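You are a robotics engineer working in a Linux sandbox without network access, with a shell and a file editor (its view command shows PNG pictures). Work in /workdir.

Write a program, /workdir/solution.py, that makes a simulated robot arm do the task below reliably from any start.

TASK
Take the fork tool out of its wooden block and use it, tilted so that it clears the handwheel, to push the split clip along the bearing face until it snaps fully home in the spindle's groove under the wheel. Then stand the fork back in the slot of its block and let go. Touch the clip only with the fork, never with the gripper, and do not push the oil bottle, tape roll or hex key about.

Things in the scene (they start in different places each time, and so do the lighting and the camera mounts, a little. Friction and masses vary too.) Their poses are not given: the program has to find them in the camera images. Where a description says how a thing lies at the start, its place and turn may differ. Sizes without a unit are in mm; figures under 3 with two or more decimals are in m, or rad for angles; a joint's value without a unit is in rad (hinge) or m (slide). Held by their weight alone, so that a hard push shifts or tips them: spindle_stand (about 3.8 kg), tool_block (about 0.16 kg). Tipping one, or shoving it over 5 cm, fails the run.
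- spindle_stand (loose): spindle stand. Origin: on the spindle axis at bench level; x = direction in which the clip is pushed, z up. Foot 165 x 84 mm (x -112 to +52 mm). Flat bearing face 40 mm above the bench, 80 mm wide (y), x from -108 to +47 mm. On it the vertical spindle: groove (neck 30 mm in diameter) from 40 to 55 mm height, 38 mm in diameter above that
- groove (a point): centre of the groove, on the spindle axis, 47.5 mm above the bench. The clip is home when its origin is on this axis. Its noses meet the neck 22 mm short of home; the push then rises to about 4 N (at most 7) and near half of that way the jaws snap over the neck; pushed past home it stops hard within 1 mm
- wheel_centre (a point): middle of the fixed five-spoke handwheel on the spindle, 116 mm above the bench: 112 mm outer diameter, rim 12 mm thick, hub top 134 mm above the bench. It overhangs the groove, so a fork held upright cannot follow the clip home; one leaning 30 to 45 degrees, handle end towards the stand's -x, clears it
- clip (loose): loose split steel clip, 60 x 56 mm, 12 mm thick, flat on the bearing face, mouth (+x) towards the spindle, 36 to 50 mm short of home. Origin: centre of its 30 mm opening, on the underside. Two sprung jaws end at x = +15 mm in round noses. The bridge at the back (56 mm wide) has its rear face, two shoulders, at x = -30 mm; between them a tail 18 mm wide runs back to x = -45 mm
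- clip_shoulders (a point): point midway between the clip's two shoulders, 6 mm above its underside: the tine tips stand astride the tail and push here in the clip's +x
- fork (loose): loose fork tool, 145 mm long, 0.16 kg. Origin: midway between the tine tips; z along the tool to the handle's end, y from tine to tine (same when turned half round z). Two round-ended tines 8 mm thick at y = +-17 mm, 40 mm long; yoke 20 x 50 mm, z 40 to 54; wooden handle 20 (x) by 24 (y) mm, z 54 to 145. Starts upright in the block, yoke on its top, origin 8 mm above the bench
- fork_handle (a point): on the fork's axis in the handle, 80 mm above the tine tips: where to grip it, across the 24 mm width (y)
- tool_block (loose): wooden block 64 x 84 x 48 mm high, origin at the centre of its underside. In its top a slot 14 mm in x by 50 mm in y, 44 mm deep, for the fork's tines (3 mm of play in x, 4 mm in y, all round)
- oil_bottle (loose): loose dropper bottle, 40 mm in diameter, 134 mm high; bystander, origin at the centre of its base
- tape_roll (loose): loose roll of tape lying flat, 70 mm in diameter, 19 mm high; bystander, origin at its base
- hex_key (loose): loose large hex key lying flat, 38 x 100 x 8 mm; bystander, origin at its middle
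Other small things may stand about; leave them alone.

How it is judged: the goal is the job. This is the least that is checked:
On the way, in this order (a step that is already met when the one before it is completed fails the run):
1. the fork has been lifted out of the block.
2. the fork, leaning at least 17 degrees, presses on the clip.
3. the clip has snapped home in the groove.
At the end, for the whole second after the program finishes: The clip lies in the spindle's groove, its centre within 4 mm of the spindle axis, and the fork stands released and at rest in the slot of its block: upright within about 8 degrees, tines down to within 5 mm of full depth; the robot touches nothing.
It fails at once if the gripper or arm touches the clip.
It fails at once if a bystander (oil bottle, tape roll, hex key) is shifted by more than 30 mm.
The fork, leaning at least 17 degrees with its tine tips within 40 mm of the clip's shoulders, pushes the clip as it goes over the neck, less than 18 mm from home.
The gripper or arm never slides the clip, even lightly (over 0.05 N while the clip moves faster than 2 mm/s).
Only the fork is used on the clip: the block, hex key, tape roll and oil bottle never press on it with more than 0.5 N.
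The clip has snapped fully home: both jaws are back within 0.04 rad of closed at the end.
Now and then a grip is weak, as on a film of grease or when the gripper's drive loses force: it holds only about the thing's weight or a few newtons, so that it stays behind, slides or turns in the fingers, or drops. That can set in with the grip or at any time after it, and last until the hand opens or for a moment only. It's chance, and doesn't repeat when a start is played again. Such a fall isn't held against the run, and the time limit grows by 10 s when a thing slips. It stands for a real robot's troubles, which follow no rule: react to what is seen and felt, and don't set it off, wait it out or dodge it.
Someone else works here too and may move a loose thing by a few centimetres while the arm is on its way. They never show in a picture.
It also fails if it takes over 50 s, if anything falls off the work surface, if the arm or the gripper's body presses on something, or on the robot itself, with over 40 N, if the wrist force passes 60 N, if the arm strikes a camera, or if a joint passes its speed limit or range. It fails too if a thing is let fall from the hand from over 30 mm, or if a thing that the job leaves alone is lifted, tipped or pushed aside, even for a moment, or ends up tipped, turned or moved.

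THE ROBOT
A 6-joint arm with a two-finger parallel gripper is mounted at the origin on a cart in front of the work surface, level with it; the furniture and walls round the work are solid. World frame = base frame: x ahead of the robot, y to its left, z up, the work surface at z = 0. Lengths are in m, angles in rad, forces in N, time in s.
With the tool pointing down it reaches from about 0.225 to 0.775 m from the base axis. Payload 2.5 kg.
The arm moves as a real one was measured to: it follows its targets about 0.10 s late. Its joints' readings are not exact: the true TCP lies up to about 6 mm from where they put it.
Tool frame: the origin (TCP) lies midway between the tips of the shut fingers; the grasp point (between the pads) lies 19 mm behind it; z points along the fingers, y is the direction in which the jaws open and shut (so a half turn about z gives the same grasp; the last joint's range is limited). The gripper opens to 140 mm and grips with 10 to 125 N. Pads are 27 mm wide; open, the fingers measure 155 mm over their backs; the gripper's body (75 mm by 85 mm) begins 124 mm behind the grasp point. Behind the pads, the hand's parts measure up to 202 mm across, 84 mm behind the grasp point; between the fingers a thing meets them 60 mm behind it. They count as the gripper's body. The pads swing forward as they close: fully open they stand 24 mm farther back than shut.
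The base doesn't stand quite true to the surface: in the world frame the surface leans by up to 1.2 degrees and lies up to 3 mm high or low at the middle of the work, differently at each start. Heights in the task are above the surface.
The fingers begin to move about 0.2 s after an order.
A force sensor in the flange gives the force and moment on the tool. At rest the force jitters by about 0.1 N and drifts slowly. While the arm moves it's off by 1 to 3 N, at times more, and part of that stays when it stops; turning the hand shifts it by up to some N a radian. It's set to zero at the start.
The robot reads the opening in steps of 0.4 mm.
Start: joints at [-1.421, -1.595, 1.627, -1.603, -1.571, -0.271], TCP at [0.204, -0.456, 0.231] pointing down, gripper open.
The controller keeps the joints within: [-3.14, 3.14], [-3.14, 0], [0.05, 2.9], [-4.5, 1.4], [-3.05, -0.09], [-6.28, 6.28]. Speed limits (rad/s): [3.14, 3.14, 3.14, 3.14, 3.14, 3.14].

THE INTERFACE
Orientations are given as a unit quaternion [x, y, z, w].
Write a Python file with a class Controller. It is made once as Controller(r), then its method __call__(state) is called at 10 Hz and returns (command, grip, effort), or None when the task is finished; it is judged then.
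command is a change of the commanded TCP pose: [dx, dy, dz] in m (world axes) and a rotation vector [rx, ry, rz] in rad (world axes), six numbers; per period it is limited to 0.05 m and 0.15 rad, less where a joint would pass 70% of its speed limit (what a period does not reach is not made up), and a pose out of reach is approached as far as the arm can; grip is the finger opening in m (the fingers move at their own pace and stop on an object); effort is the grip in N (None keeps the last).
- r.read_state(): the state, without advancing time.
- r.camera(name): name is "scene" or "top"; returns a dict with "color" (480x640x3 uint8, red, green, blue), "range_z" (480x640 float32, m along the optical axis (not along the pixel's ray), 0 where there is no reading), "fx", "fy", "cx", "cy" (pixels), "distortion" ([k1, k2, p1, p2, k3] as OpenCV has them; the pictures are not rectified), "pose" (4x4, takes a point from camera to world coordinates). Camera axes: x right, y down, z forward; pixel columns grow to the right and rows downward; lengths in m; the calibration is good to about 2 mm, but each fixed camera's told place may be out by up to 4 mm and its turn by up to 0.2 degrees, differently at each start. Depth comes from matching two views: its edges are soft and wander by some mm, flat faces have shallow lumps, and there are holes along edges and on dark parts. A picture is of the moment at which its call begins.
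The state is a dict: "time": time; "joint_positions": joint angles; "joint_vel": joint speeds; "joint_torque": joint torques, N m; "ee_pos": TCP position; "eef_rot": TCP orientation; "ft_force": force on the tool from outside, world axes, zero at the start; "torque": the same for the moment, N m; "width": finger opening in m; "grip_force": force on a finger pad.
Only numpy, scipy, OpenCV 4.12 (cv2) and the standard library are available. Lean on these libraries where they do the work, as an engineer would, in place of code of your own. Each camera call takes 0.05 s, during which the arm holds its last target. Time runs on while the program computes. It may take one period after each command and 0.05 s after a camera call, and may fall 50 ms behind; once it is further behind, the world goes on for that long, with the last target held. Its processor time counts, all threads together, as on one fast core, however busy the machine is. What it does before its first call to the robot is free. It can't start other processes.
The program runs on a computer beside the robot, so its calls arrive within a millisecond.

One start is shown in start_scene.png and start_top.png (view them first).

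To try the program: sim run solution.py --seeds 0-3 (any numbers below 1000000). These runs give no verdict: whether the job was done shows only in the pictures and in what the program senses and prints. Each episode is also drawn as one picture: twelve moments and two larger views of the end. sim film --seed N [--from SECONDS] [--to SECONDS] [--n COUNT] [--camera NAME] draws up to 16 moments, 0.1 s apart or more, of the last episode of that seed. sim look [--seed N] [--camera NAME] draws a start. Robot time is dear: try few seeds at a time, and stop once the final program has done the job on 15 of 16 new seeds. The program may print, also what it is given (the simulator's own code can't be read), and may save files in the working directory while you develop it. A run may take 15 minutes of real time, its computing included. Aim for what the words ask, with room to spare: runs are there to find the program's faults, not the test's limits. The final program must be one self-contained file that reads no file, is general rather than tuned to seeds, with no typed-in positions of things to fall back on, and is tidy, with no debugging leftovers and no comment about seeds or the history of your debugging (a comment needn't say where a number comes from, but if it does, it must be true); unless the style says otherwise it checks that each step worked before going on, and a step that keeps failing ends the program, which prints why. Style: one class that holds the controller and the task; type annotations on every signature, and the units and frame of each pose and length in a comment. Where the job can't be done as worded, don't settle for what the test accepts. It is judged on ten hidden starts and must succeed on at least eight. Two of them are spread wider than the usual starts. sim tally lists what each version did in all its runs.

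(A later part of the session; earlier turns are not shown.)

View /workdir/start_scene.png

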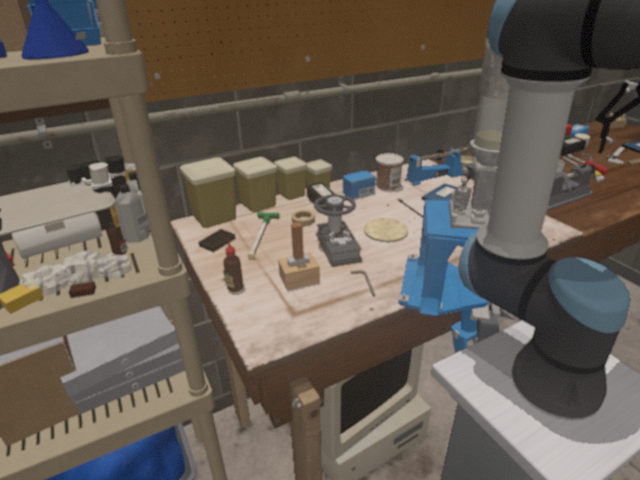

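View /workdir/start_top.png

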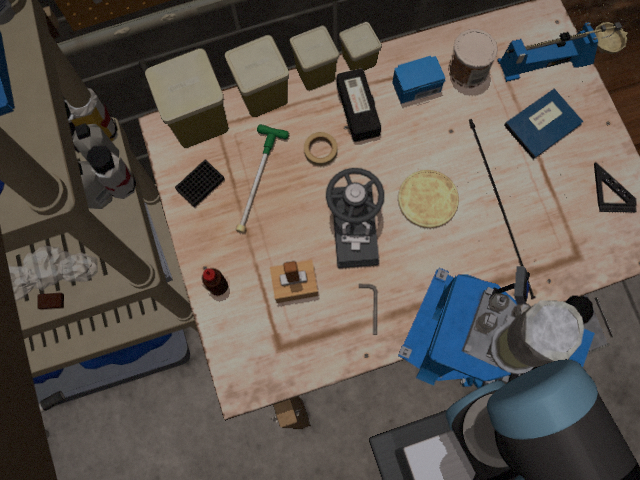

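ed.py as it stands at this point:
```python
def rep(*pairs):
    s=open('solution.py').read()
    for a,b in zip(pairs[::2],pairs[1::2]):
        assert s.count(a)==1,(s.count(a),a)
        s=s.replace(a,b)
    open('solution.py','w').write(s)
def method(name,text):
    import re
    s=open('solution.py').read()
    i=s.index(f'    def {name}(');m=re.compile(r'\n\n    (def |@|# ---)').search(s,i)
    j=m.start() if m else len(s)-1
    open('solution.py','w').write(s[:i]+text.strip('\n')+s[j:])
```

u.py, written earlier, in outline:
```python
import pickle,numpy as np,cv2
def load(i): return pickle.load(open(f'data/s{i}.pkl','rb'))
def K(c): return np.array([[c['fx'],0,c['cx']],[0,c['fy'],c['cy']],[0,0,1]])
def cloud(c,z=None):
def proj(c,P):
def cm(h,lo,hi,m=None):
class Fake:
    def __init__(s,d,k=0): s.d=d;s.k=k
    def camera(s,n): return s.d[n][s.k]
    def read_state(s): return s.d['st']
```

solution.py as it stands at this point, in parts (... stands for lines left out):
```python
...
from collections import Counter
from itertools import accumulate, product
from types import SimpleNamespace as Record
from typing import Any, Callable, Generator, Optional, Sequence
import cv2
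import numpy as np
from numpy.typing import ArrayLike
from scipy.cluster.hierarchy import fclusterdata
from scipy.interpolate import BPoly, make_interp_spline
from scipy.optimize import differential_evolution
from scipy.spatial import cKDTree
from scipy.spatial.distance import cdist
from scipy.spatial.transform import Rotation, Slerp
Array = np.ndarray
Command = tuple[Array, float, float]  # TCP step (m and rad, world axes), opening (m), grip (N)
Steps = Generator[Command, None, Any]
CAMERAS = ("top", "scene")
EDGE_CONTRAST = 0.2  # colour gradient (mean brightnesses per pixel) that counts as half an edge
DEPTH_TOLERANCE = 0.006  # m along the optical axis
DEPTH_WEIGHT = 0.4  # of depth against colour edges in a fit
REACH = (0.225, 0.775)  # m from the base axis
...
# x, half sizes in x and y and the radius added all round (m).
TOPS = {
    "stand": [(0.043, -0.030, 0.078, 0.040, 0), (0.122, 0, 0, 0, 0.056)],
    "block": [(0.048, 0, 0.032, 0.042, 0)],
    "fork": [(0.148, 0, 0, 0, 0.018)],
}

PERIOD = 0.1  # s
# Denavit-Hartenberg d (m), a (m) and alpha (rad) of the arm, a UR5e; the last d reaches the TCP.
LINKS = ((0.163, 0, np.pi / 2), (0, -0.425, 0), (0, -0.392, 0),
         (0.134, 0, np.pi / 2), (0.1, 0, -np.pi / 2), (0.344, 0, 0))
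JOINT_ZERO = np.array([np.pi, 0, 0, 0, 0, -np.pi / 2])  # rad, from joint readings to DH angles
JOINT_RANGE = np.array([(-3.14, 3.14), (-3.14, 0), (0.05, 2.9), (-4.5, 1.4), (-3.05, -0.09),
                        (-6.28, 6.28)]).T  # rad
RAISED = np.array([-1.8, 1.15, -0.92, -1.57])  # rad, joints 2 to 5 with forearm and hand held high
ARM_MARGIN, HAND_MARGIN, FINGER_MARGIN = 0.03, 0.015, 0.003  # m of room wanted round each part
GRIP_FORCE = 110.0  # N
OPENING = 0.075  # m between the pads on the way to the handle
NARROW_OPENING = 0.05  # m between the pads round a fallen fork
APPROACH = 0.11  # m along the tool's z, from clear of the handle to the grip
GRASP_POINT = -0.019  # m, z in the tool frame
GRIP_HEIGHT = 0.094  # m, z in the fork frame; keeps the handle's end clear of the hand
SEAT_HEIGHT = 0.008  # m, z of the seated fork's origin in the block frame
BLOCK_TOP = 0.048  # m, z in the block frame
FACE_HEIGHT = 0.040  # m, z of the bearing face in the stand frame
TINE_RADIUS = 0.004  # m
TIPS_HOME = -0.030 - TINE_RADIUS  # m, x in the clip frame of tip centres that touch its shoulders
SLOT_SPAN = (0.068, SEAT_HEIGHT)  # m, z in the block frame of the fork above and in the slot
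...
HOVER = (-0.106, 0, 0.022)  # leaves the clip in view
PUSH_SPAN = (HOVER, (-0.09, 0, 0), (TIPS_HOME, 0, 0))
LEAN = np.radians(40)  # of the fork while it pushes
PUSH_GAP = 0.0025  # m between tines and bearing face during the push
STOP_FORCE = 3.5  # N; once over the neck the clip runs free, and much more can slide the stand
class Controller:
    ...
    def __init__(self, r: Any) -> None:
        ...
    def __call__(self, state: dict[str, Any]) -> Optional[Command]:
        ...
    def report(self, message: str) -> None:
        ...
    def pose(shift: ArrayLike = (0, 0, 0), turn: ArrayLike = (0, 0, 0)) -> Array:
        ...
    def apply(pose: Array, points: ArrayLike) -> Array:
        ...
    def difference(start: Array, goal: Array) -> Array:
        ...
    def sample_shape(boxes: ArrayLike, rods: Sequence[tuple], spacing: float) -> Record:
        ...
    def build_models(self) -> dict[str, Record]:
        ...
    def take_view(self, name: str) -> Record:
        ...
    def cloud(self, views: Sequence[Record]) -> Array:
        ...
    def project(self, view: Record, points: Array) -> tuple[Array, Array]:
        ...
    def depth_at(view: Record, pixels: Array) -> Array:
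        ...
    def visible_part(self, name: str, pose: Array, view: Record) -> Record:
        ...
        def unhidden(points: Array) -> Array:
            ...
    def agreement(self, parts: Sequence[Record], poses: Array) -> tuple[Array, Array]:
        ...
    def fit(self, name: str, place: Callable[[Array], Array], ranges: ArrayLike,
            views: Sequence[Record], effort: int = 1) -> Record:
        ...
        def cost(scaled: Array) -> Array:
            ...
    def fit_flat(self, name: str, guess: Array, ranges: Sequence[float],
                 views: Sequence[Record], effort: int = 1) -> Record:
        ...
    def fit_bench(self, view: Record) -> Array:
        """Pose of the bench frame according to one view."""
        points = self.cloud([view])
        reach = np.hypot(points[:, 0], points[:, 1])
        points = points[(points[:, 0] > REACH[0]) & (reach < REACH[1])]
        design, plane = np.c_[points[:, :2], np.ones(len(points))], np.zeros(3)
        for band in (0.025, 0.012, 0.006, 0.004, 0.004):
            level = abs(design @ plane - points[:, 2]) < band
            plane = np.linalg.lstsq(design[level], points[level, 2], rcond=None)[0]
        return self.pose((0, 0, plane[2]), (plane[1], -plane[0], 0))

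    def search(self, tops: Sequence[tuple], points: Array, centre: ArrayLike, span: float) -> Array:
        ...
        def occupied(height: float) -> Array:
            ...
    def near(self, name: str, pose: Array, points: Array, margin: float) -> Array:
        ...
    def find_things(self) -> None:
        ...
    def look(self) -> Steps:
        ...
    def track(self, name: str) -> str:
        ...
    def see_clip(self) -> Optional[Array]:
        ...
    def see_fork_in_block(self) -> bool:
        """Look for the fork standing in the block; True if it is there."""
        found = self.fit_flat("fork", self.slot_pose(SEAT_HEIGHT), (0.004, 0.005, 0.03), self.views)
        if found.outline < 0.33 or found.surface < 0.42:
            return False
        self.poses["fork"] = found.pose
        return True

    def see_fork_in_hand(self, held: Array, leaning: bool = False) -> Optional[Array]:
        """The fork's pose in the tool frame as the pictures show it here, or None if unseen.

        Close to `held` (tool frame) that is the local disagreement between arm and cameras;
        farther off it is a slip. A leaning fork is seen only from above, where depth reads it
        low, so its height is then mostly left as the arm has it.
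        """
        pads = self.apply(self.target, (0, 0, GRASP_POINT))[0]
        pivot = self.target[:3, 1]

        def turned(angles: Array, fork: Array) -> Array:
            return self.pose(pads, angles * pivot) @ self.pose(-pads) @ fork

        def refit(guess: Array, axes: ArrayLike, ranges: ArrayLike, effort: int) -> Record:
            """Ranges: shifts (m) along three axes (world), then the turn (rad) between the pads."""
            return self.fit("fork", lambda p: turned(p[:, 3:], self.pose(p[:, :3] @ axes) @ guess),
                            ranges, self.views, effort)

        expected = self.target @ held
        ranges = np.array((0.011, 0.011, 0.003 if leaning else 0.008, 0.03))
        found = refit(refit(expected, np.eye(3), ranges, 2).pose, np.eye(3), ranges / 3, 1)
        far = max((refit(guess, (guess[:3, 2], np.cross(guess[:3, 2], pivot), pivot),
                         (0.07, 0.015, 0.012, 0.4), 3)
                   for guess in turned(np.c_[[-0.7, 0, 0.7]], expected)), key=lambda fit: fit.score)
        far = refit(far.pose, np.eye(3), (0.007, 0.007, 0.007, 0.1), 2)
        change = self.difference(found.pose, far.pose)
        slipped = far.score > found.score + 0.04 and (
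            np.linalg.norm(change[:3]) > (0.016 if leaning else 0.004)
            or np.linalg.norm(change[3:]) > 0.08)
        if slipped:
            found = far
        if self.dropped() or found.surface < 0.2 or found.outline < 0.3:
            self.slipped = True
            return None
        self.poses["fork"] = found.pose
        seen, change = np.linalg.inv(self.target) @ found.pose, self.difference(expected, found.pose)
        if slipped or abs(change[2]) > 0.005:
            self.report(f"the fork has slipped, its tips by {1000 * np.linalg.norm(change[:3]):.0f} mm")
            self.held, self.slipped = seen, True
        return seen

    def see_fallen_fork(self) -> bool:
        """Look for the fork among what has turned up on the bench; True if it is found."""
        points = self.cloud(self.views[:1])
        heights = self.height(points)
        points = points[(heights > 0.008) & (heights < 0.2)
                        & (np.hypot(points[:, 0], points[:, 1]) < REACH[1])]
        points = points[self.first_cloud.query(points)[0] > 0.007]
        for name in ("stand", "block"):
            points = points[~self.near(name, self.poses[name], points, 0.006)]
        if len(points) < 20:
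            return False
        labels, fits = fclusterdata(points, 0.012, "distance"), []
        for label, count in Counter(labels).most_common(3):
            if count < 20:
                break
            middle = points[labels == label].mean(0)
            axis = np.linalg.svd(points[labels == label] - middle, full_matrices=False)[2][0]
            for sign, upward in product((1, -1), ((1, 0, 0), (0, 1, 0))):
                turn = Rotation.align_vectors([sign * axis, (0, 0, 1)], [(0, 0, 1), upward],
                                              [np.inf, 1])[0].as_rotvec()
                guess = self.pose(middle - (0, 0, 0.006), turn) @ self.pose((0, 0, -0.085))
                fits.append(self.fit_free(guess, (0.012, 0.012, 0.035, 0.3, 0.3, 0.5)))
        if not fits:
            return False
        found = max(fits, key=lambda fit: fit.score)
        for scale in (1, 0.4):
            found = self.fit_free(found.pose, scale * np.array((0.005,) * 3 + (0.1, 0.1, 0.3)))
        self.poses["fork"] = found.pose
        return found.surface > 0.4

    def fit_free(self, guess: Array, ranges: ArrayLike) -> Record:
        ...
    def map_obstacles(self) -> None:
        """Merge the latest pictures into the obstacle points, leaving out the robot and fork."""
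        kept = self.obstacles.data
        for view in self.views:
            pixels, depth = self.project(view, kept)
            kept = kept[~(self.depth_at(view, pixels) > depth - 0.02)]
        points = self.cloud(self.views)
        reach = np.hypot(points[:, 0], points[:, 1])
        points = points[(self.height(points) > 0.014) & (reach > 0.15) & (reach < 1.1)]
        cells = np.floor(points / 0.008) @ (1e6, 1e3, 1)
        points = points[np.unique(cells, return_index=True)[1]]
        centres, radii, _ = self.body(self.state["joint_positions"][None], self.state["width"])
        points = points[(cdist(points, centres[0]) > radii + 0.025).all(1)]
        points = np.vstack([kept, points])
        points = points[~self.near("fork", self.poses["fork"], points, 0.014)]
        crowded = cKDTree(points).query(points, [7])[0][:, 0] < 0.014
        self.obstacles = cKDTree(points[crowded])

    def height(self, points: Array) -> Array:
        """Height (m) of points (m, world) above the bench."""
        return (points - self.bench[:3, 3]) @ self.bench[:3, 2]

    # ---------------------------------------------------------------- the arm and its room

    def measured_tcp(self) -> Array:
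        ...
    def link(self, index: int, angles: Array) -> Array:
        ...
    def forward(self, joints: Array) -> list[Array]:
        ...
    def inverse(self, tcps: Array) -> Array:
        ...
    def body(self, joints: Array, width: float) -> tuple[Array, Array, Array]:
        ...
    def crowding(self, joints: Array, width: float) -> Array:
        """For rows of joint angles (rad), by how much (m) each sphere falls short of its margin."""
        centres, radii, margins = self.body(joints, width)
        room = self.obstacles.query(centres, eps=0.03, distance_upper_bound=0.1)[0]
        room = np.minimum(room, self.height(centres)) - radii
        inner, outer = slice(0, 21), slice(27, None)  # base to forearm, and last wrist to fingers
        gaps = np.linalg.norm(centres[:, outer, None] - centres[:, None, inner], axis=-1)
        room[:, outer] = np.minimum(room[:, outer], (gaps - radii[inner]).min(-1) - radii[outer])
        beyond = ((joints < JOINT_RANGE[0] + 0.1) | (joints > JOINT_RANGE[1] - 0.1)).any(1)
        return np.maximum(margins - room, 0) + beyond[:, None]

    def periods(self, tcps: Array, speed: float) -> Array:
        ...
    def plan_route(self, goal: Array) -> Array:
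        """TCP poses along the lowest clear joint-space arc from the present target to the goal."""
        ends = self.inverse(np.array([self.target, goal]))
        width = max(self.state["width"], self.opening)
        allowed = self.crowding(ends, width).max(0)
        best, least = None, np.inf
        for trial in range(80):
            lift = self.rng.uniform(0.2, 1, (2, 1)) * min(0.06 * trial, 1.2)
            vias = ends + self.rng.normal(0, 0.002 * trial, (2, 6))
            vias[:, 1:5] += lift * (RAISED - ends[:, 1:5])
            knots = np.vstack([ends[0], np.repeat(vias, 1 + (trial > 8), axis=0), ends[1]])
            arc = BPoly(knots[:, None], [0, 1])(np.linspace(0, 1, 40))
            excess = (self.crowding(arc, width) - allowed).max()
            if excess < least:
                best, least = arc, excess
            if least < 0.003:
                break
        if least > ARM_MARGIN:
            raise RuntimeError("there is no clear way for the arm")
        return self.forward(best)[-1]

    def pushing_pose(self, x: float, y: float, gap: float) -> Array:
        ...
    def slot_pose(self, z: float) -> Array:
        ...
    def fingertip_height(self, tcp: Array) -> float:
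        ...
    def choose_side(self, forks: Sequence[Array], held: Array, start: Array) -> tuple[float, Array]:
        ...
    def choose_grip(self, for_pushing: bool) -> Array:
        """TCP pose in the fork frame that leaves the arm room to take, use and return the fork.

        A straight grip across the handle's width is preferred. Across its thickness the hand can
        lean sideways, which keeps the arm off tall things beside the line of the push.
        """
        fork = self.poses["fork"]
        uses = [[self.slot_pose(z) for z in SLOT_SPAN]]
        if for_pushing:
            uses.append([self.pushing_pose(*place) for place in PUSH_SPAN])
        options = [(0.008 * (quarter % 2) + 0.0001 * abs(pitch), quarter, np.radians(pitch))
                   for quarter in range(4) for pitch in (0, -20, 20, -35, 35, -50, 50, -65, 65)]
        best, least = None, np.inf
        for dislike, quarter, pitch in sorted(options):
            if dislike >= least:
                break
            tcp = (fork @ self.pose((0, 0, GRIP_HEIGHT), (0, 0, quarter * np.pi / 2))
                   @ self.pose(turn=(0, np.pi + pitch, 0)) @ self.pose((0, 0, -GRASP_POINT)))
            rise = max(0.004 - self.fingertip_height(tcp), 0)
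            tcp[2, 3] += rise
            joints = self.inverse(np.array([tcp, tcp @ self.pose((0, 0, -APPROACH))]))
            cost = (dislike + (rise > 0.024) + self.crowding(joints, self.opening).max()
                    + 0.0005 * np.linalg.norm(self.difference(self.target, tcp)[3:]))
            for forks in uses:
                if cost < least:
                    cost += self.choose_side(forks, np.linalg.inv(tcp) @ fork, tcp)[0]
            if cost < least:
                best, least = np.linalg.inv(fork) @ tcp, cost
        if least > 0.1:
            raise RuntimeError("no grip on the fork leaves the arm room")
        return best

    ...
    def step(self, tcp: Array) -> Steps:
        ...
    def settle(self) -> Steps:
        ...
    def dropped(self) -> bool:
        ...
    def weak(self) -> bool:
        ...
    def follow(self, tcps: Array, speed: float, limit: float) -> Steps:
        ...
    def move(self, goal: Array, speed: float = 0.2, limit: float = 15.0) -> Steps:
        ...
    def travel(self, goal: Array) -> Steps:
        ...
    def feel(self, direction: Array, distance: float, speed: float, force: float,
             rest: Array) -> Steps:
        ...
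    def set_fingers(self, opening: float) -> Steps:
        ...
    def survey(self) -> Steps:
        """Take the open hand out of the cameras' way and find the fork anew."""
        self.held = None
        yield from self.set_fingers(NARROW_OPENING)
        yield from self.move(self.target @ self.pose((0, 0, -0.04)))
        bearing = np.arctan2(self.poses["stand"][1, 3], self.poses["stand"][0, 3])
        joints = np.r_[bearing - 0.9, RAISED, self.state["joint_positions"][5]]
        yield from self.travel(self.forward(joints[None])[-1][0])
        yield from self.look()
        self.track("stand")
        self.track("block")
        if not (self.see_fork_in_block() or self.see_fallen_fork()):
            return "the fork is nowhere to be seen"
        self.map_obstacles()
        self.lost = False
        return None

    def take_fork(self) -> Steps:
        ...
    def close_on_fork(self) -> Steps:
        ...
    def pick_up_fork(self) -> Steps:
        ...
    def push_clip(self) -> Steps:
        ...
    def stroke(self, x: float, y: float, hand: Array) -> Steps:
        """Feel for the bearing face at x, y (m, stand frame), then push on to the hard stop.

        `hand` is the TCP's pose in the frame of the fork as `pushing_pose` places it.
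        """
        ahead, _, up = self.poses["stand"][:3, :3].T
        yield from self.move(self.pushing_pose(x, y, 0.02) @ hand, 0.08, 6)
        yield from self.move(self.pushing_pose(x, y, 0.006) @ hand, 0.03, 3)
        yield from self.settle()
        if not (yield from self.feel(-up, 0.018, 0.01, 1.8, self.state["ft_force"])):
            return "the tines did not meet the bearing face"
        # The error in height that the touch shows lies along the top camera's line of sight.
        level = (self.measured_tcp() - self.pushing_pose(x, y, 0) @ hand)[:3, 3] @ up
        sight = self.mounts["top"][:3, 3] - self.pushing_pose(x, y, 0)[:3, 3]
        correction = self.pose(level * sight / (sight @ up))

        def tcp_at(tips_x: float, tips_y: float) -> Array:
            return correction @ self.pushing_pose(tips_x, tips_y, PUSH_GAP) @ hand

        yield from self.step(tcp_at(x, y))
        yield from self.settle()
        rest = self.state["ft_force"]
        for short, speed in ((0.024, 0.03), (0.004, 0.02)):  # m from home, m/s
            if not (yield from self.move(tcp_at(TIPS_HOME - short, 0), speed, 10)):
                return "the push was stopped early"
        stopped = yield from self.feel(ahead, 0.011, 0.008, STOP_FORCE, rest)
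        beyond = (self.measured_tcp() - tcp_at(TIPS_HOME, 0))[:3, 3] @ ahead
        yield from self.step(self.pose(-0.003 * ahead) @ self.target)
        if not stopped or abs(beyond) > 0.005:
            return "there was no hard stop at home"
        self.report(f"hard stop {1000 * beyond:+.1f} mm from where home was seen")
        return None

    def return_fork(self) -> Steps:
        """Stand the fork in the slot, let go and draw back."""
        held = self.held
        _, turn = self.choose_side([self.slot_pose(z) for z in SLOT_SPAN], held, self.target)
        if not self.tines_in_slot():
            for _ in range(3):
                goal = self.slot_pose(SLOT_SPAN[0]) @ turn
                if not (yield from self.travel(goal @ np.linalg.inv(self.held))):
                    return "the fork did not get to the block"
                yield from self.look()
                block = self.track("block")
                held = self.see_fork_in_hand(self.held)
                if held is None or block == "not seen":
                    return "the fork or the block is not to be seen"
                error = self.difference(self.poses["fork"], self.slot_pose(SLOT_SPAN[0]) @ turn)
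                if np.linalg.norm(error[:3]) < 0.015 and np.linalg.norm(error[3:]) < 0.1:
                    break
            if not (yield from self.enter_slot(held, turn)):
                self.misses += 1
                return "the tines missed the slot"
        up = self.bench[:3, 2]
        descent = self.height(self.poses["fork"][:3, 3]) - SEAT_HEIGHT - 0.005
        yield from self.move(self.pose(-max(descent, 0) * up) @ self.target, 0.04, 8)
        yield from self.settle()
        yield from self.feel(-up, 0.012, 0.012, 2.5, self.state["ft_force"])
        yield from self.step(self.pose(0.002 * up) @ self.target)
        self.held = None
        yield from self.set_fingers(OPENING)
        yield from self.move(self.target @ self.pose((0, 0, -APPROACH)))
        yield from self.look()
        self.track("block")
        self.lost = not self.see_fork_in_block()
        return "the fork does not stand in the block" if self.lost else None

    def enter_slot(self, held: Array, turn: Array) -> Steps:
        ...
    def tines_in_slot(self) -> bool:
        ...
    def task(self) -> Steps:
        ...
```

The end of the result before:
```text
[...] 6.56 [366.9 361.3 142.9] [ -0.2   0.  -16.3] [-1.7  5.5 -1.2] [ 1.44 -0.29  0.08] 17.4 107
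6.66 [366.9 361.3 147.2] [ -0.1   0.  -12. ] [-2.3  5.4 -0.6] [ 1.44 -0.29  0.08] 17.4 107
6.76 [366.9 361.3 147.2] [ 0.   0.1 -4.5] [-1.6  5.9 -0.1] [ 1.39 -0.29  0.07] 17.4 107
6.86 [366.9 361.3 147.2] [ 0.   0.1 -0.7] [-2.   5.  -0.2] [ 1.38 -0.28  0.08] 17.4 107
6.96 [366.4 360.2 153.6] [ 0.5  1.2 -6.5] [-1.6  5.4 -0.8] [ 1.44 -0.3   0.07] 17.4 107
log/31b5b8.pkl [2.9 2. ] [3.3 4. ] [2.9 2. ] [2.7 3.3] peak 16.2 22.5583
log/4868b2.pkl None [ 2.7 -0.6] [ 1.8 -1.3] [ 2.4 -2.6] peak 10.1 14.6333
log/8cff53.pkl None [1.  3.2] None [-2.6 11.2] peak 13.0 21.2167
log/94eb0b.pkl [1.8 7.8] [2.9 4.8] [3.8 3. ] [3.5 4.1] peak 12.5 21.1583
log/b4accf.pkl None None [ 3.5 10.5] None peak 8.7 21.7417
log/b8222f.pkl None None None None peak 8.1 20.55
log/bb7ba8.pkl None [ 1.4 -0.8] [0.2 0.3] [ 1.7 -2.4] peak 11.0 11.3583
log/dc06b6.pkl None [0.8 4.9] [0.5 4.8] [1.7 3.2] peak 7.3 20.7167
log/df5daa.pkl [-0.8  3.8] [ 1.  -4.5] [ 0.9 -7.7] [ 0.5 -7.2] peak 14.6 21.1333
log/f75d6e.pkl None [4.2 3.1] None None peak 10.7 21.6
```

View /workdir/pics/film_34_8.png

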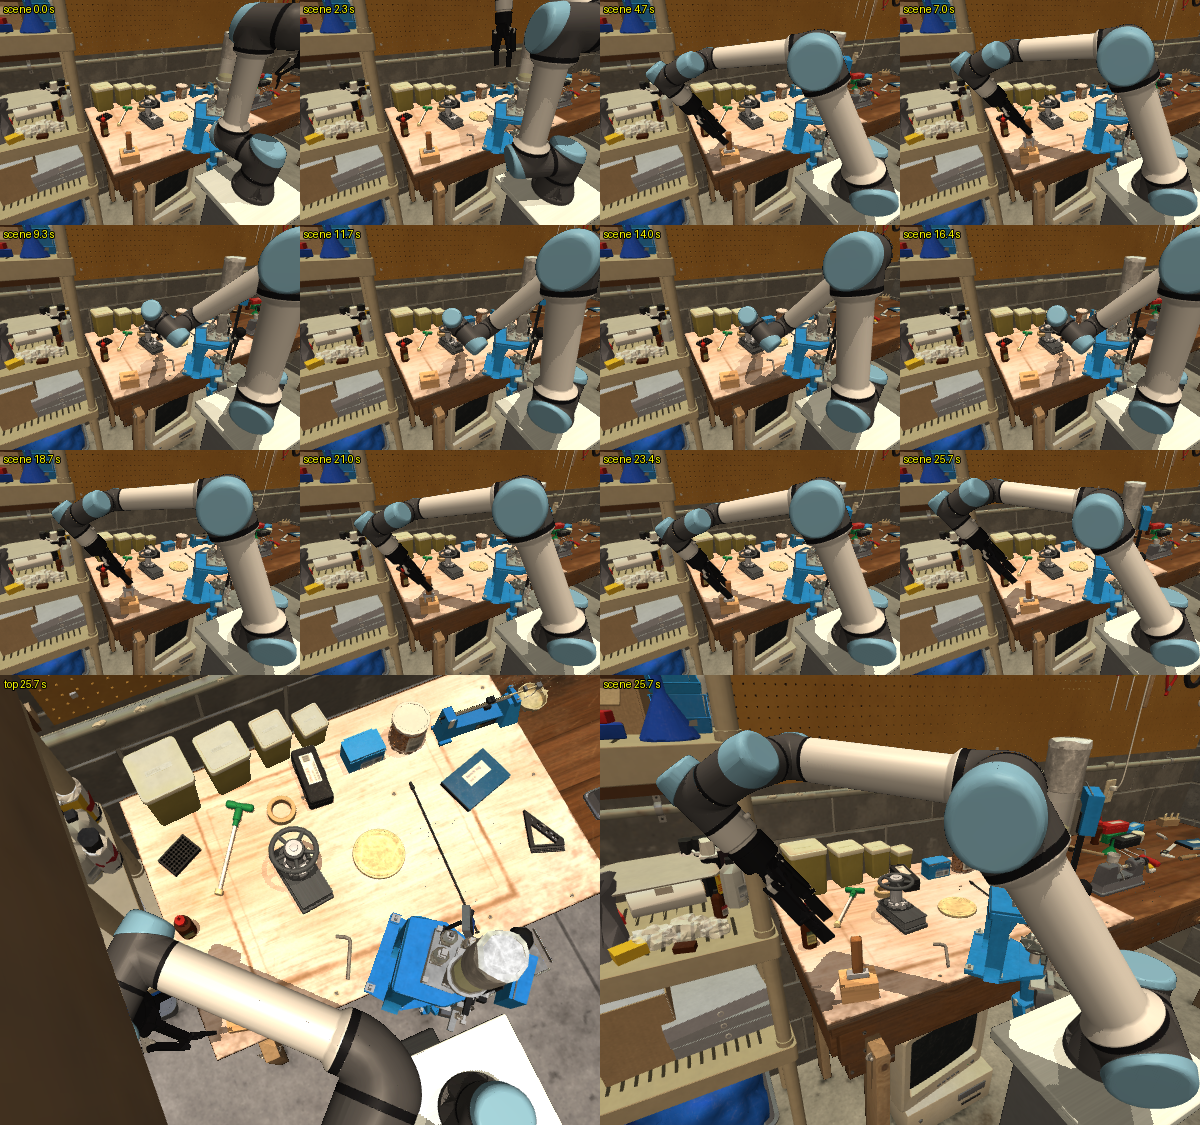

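```bash
cd /workdir; export OMP_NUM_THREADS=1 OPENBLAS_NUM_THREADS=1; python3 - <<'E'
from ed import *
rep('''        return "the fork does not stand in the block" if self.lost else None
''','''        self.check_clip()
        return "the fork does not stand in the block" if self.lost else None

    def check_clip(self) -> None:
        """With the hand out of the way, check what was felt against what is seen of the clip."""
        clip = self.see_clip() if self.strokes and self.track("stand") != "not seen" else None
        if clip is None:
            return
        self.report(f"the clip is seen {1000 * clip[0, 3]:+.1f} mm from home")
        if clip[0, 3] < -0.009:
            self.clip_home = False
        elif clip[0, 3] > -0.003 and self.state["time"] > LAST_START:
            self.clip_home = True
''','PERIOD = 0.1  # s\n','PERIOD = 0.1  # s\nLAST_START = 36.0  # s, after which there is no time to confirm by touch a clip that looks home\n',
'self.feel(-up, 0.012, 0.012, 2.5,','self.feel(-up, 0.012, 0.01, 2.0,')
E
cat > inj.py <<'E'
import sys
t0,mode=float(sys.argv[1]),sys.argv[2]
s=open('solution.py').read()+open('dbgtail.py').read()
if mode=='drop': s+=f"    def tamper(s,c): return (c[0],.034,c[2]) if {t0}<s.state['time']<{t0}+.7 else c\n"
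if mode=='weak': s+=f"""    def weak(s): return False
    def tamper(s,c):
        if s.state['time']>{t0} and c[1]>0: s.over=1
        return (c[0],c[1],10.) if {t0}<s.state['time'] and not hasattr(s,'over') else c
"""
open('dbg.py','w').write(s)
E
python3 inj.py 7.6 drop; sim run dbg.py --seeds 0; python3 inj.py 11.5 drop; sim run dbg.py --seeds 2; python3 inj.py 8.8 drop; sim run dbg.py --seeds 9; python3 inj.py 6 weak; sim run dbg.py --seeds 1
```

```text
seed 0: stopped at 46.18 s: the program stopped with an error, or used up its computing time (46.18 s, 5.28 s of it while the program computed)
  peaks (forces smoothed over 0.04 s; joint_speed as a share of its limit): {'wrist_N': 6.82, 'joint_speed': 0.46}
  printed:
    Traceback (most recent call last):
      File "/workdir/dbg.py", line 1018, in __call__
        pickle.dump((s.L,s.looks,s.msgs),open(f'log/{h}.pkl','wb'));print('log',h)
        ~~~~~~~~~~~^^^^^^^^^^^^^^^^^^^^^^^^^^^^^^^^^^^^^^^^^^^^^^^^
    OSError: [Errno 27] File too large
       grip y [-0. -1.  0.] z [-0.  0. -1.]
      6.6 s  take_fork: done
      8.3 s  push_clip: the grip has given way
      9.2 s  return_fork: the fork did not get to the block
     12.2 s  survey: done
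       grip y [-0. -1. -0.] z [-0.77  0.   -0.64]
          feel False 15.7/16
     20.4 s  pick_up_fork: done
     23.9 s  the fork has slipped, its tips by 13 mm
          feel False 20.5/22
          feel True 4.7/12
     29.8 s  return_fork: done
       grip y [-0.  1.  0.] z [ 0.  0. -1.]
     34.2 s  take_fork: done
          feel True 2.3/18
          feel True 5.4/11
     41.0 s  hard stop +1.4 mm from where home was seen
     42.0 s  push_clip: done
          feel False 20.4/22
seed 0 drawn, picture: /workdir/pics/film_35_0.png
1 run
seed 2: stopped at 32.91 s: the arm or the gripper's body pressed on something with over 40 N (32.91 s, 3.92 s of it while the program computed)
  peaks (forces smoothed over 0.04 s; joint_speed as a share of its limit): {'wrist_N': 47.43, 'joint_speed': 0.5}
  printed:
       grip y [-0. -1.  0.] z [-0.  0. -1.]
      6.6 s  take_fork: done
          feel True 3.0/18
     12.6 s  push_clip: the fork did not come away
     15.6 s  survey: done
       grip y [-0. -1.  0.] z [ 0.91 -0.   -0.42]
     22.2 s  the hand met something on its way
     22.5 s  pick_up_fork: the way to the fork was blocked
     26.9 s  survey: the fork is nowhere to be seen
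     29.2 s  survey: done
       grip y [-1.  0.  0.] z [ 0.    0.57 -0.82]
seed 2 drawn, picture: /workdir/pics/film_36_2.png
1 run
seed 9: stopped at 41.59 s: the program stopped with an error, or used up its computing time (41.59 s, 4.89 s of it while the program computed)
  peaks (forces smoothed over 0.04 s; joint_speed as a share of its limit): {'wrist_N': 17.69, 'joint_speed': 0.49}
  printed:
    Traceback (most recent call last):
      File "/workdir/dbg.py", line 1018, in __call__
        pickle.dump((s.L,s.looks,s.msgs),open(f'log/{h}.pkl','wb'));print('log',h)
        ~~~~~~~~~~~^^^^^^^^^^^^^^^^^^^^^^^^^^^^^^^^^^^^^^^^^^^^^^^^
    OSError: [Errno 27] File too large
       grip y [-1.  0.  0.] z [-0.   -0.34 -0.94]
      6.5 s  take_fork: done
      9.8 s  the hand met something on its way
          feel True 2.2/18
          feel True -0.5/11
     13.0 s  hard stop -4.5 mm from where home was seen
     14.0 s  the fork has slipped, its tips by 24 mm
     14.0 s  push_clip: the grip has given way
          feel False 20.4/22
          feel True 3.8/12
     21.8 s  the clip is seen +3.4 mm from home
     21.8 s  return_fork: done
       grip y [-1.  0. -0.] z [-0.   -0.34 -0.94]
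     25.6 s  take_fork: done
          feel True 7.8/18
          feel True 2.8/11
     32.9 s  hard stop -1.2 mm from where home was seen
     34.0 s  push_clip: done
          feel False 20.4/22
          feel True 4.2/12
     41.5 s  the clip is seen +3.6 mm from home
     41.5 s  return_fork: done
     41.5 s  the clip is home and the fork stands in its block
seed 9 drawn, picture: /workdir/pics/film_37_9.png
1 run
seed 1: ran (28.98 s, 3.18 s of it while the program computed)
  peaks (forces smoothed over 0.04 s; joint_speed as a share of its limit): {'wrist_N': 5.36, 'joint_speed': 0.42}
  printed:
       grip y [0. 1. 0.] z [ 0. -0. -1.]
      6.8 s  take_fork: done
          feel True 3.2/18
          feel True 4.5/11
     16.4 s  hard stop +0.5 mm from where home was seen
     17.4 s  push_clip: done
          feel False 20.3/22
          feel True 5.2/12
     27.2 s  the clip is seen +1.6 mm from home
     27.2 s  return_fork: done
     27.2 s  the clip is home and the fork stands in its block
    log 8e4e2a
seed 1 drawn, picture: /workdir/pics/film_38_1.png
1 run
```

```bash
cd /workdir; sim film --seed 2 --from 11.4 --to 33 --n 16 --camera scene; sim film --seed 2 --from 15.4 --to 29 --n 2 --camera top; ls -la log | head -5; ulimit -f
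```

View /workdir/pics/film_36_2.png

View /workdir/pics/film_35_0.png

```text
picture: /workdir/pics/part_1_2.png
picture: /workdir/pics/part_2_2.png
total 536116
drwxr-xr-x 2 agent agent     4096 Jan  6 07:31 .
drwxr-xr-x 5 agent agent     4096 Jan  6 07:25 ..
-rw-r--r-- 1 agent agent 38888974 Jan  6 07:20 31b5b8.pkl
-rw-r--r-- 1 agent agent 38884599 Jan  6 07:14 4868b2.pkl
unlimited
```

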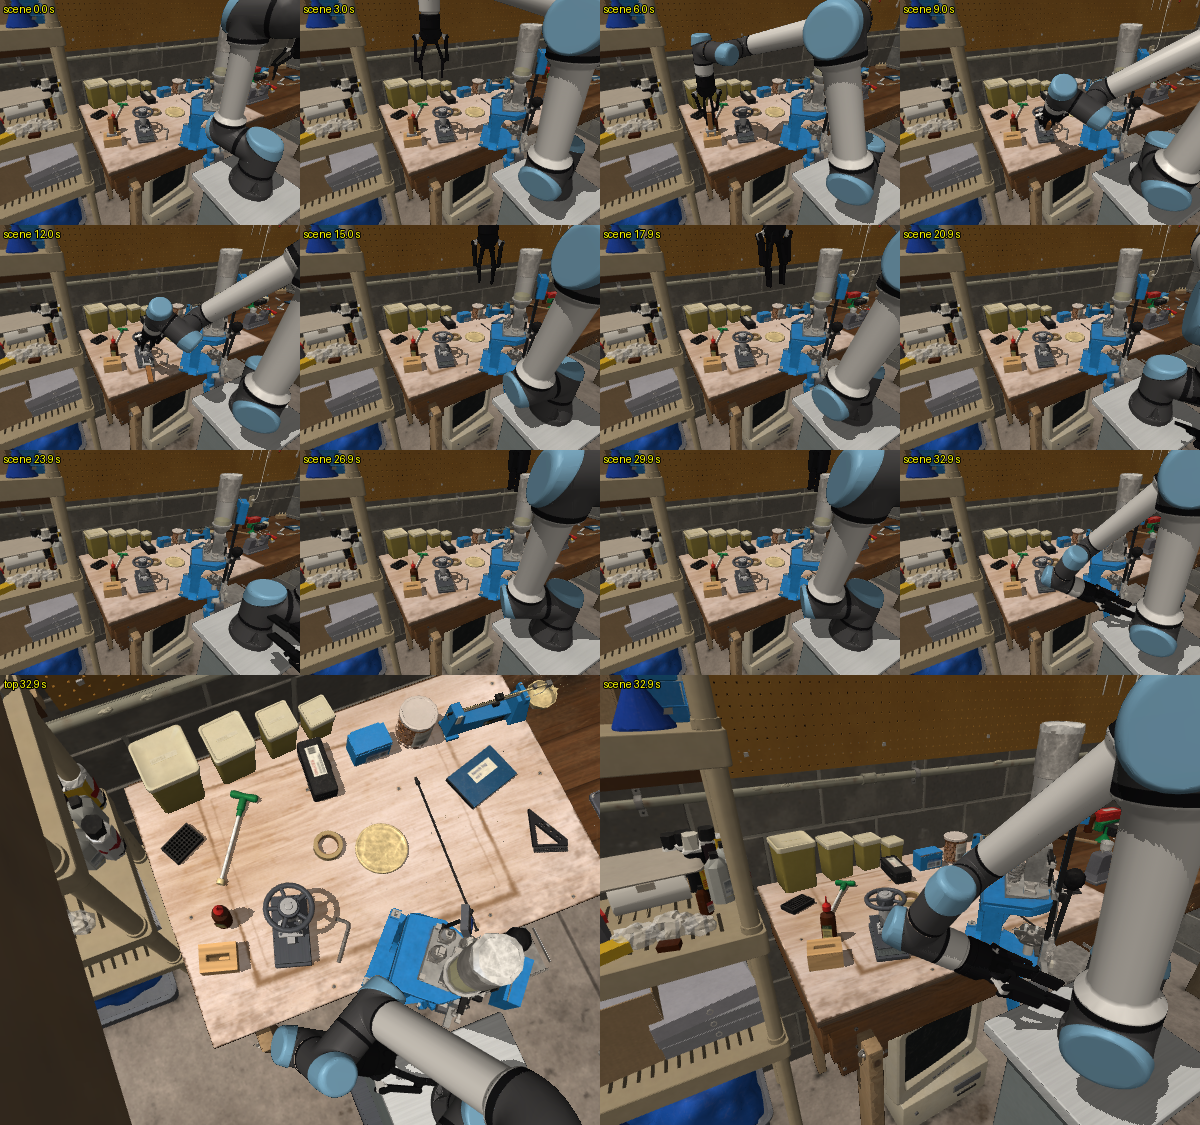

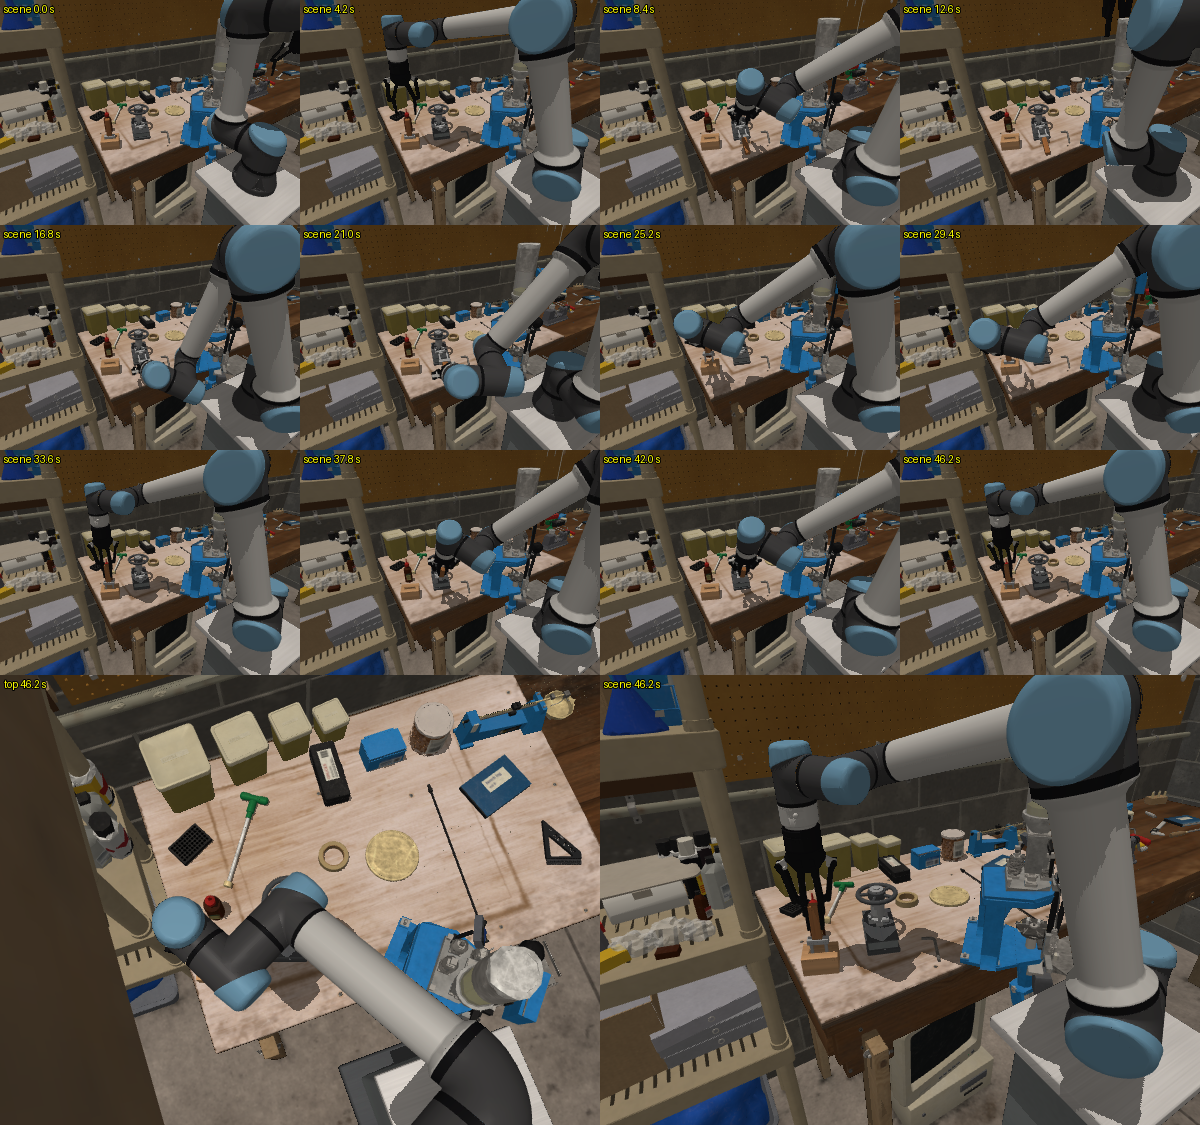

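```bash
cd /workdir; export OMP_NUM_THREADS=1 OPENBLAS_NUM_THREADS=1; python3 - <<'E'
from ed import *
rep('''        heights = self.height(points)
        points = points[(heights > 0.008) & (heights < 0.2)
                        & (np.hypot(points[:, 0], points[:, 1]) < REACH[1])]
        points = points[self.first_cloud.query(points)[0] > 0.007]
''','''        heights = self.height(points)
        points = points[(heights > 0.008) & (heights < 0.2) & self.in_work_area(points)]
        points = self.without_robot(points[self.first_cloud.query(points)[0] > 0.007])
''',
'''        reach = np.hypot(points[:, 0], points[:, 1])
        points = points[(points[:, 0] > REACH[0]) & (reach < REACH[1])]
''','''        points = points[self.in_work_area(points)]
''',
'''        centres, radii, _ = self.body(self.state["joint_positions"][None], self.state["width"])
        points = points[(cdist(points, centres[0]) > radii + 0.025).all(1)]
        points = np.vstack([kept, points])
''','''        points = np.vstack([kept, self.without_robot(points)])
''',
'''    def height(self''','''    def without_robot(self, points: Array) -> Array:
        """The points (m, world) that do not lie on the robot."""
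        centres, radii, _ = self.body(self.state["joint_positions"][None], self.state["width"])
        return points[(cdist(points, centres[0]) > radii + 0.025).all(1)]

    @staticmethod
    def in_work_area(points: Array) -> Array:
        """Which points (m, world) lie ahead of the robot and within its reach."""
        return (points[:, 0] > REACH[0]) & (np.hypot(points[:, 0], points[:, 1]) < REACH[1])

    def height(self''',
'''        self.poses["fork"] = found.pose
        return found.surface > 0.4
''','''        if found.outline < 0.4 or found.surface < 0.45:
            return False
        self.poses["fork"] = found.pose
        return True
''',
'''        """For rows of joint angles (rad), by how much (m) each sphere falls short of its margin."""
''','''        """For rows of joint angles (rad), by how much (m) each sphere falls short of its margin.

        Outright overlap counts fourfold, and a joint near the end of its range counts as 1 m.
        """
''',
'np.maximum(margins - room, 0) + beyond','np.maximum(margins - room, 0) + 3 * np.maximum(-room, 0) + beyond',
'if least > ARM_MARGIN:','if least > 1.5 * ARM_MARGIN:',
'if least > 0.1:','if least > 2.5 * ARM_MARGIN:',
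'''        far = max((refit(guess, (guess[:3, 2], np.cross(guess[:3, 2], pivot), pivot),
                         (0.07, 0.015, 0.012, 0.4), 3)
                   for guess in turned(np.c_[[-0.7, 0, 0.7]], expected)), key=lambda fit: fit.score)
''','''        guesses = [*turned(np.c_[[-0.7, 0, 0.7]], expected), expected @ self.pose((0, 0, -0.05))]
        far = max((refit(guess, (guess[:3, 2], np.cross(guess[:3, 2], pivot), pivot),
                         (0.05, 0.015, 0.012, 0.4), 3) for guess in guesses),
                  key=lambda fit: fit.score)
''',
'if not stopped or abs(beyond) > 0.005:','if not (stopped and -0.0035 < beyond < 0.005):',
'''        self.held = None
        yield from self.set_fingers(NARROW_OPENING)
''','''        self.held, self.lost = None, True
        yield from self.set_fingers(NARROW_OPENING)
''')
s=open('dbgtail.py').read()
s=s.replace("pickle.dump((s.L,s.looks,s.msgs),open(f'log/{h}.pkl','wb'))","pickle.dump((s.L,s.looks[:13],s.msgs),open(f'log/{h}.pkl','wb'));pickle.dump((s.L,s.looks[13:26],s.msgs),open(f'log/{h}b.pk','wb'))")
open('dbgtail.py','w').write(s)
E
cat >> inj.py <<'E'
if mode=='stay': open('dbg.py','w').write(s+f"""    def weak(s): return False
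    def tamper(s,c):
        if s.state['time']>6.5 and c[1]>0: s.over=1
        return (c[0],max(c[1],.028),c[2]) if not hasattr(s,'over') else c
""")
E
cat > t6.py <<'E'
from u import *
from solution import *
import time
rng=np.random.default_rng(0)
C=Controller(Fake(load(5)));C.find_things();C.see_fork_in_block();C.map_obstacles()
P=C.obstacles.data.copy();S0,B0=C.poses['stand'],C.poses['block'];T0=C.target;q0=C.state['joint_positions']
ms=C.near('stand',S0,P,.02)|(np.linalg.norm(P[:,:2]-S0[:2,3],axis=1)<.08);mb=C.near('block',B0,P,.02)|(np.linalg.norm(P[:,:2]-B0[:2,3],axis=1)<.06)
cnt=Counter()
for k in range(150):
    s=rng.uniform((.45,.04,-.55),(.71,.28,.45));b=rng.uniform((.35,.26,-.6),(.58,.43,.6))
    S=C.bench@C.pose((*s[:2],0),(0,0,s[2]));B=C.bench@C.pose((*b[:2],0),(0,0,b[2]))
    if np.linalg.norm(C.apply(S,[(0,0,0),(-.08,0,0)])-B[:3,3],axis=1).min()<.13: continue
    C.obstacles=cKDTree(np.vstack([P[~ms&~mb],C.apply(S@np.linalg.inv(S0),P[ms]),C.apply(B@np.linalg.inv(B0),P[mb])]))
    C.poses.update(stand=S,block=B,fork=B@C.pose((0,0,.008)));C.held=None;C.target=T0;C.opening=.075;C.state['width']=.14;C.state['joint_positions']=q0
    tt=[];worst=[];t=time.process_time()
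    def go(g):
        p=C.plan_route(g);q=C.inverse(p);tt.append(round(C.periods(p,.45 if C.held is None else .22)[-1]));worst.append(C.crowding(q,C.state['width']).max().round(3));C.target=g;C.state['joint_positions']=q[-1]
    try:
        g=C.choose_grip(True);go(C.poses['fork']@g@C.pose((0,0,-.11)));C.target=C.pose((0,0,.06))@C.poses['fork']@g;C.held=np.linalg.inv(g);C.opening=0;C.state['width']=.022
        c,turn=C.choose_side([C.pushing_pose(*p) for p in PUSH_SPAN],C.held,C.target);go(C.pushing_pose(*HOVER)@turn@g)
        _,turn=C.choose_side([C.slot_pose(z) for z in SLOT_SPAN],C.held,C.target);go(C.slot_pose(.068)@turn@g)
        cnt[round(abs(g[0,1])),round(np.degrees(np.arccos(-g[2,2]*.99999999)))]+=1
        if max(worst)>.022 or sum(tt)>100: print(s,b,tt,np.array(worst),round(time.process_time()-t,2))
    except RuntimeError as e: print(s,b,e,tt);cnt['fail']+=1
print(cnt)
E
python3 t6.py
```

```text
[ 0.6077  0.2151 -0.0064] [ 0.5651  0.3987 -0.5967] [24, 46, 39] [0.005 0.02  0.021] 1.36
[0.61   0.1321 0.4472] [0.5756 0.3765 0.1806] no grip on the fork leaves the arm room []
[ 0.6911  0.2723 -0.5353] [0.5486 0.4268 0.5487] [41, 26, 31] [0.005 0.024 0.024] 1.01
[0.5395 0.1433 0.4161] [ 0.4793  0.304  -0.31  ] no grip on the fork leaves the arm room []
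[0.6954 0.0704 0.3148] [ 0.3637  0.3247 -0.0843] [27, 54, 44] [0.005 0.025 0.025] 0.65
[ 0.6791  0.1626 -0.2057] [ 0.5788  0.3137 -0.3807] [25, 31, 23] [0.056 0.012 0.015] 0.54
[0.6788 0.235  0.1179] [0.5704 0.4174 0.2979] no grip on the fork leaves the arm room []
[0.6771 0.1534 0.3626] [ 0.5262  0.4156 -0.4471] no grip on the fork leaves the arm room []
[0.4691 0.0569 0.3189] [ 0.4958  0.3444 -0.4037] no grip on the fork leaves the arm room []
[0.6694 0.1418 0.4297] [0.574  0.3456 0.3041] no grip on the fork leaves the arm room []
[ 0.5602  0.1807 -0.4273] [0.5648 0.3763 0.3885] [25, 23, 24] [0.005 0.026 0.03 ] 0.34
[0.4855 0.115  0.1659] [ 0.5573  0.3181 -0.3133] no grip on the fork leaves the arm room []
[0.6008 0.0859 0.4255] [ 0.3747  0.3369 -0.1264] [24, 40, 51] [0.005 0.018 0.018] 0.49
[0.6676 0.2218 0.1413] [ 0.56    0.3999 -0.3851] [23, 32, 28] [0.029 0.016 0.017] 0.67
[0.495  0.1807 0.4084] [0.5148 0.4267 0.0895] [27, 49, 27] [0.073 0.002 0.002] 0.49
[0.7057 0.2409 0.2282] [ 0.5544  0.3674 -0.1724] no grip on the fork leaves the arm room []
[ 0.4872  0.0433 -0.1161] [ 0.5253  0.3644 -0.211 ] no grip on the fork leaves the arm room []
[0.6365 0.1563 0.4495] [ 0.5285  0.4012 -0.2885] no grip on the fork leaves the arm room []
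[ 0.6758  0.1158 -0.0419] [ 0.4867  0.3828 -0.423 ] no grip on the fork leaves the arm room []
[0.472  0.1797 0.1859] [ 0.533   0.3601 -0.4433] no grip on the fork leaves the arm room []
[0.4718 0.1175 0.3776] [ 0.4587  0.4122 -0.0484] no grip on the fork leaves the arm room []
[0.6597 0.1483 0.3268] [ 0.4884  0.3942 -0.3751] no grip on the fork leaves the arm room []
[0.4888 0.061  0.1872] [0.5479 0.4114 0.0121] no grip on the fork leaves the arm room []
[ 0.4899  0.0942 -0.0965] [ 0.5459  0.3705 -0.271 ] no grip on the fork leaves the arm room []
[0.6465 0.1445 0.4328] [ 0.4486  0.4023 -0.5826] [23, 41, 50] [0.005 0.028 0.028] 1.04
[0.6986 0.212  0.3621] [ 0.5667  0.3964 -0.4532] no grip on the fork leaves the arm room []
[0.64   0.1759 0.4282] [ 0.4465  0.4279 -0.1015] [27, 39, 35] [0.005 0.019 0.019] 1.31
[0.5722 0.1182 0.1843] [ 0.5444  0.3148 -0.4142] no grip on the fork leaves the arm room []
[0.6864 0.1368 0.2703] [ 0.5559  0.2985 -0.5609] no grip on the fork leaves the arm room []
[ 0.6134  0.1003 -0.3402] [ 0.494   0.3445 -0.3753] [22, 33, 21] [0.005 0.024 0.026] 0.8
Counter({(1, 20): 33, (0, 0): 24, (1, 35): 21, 'fail': 19, (1, 50): 8, (1, 65): 5, (0, 35): 2, (0, 20): 1, (1, 0): 1})
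```

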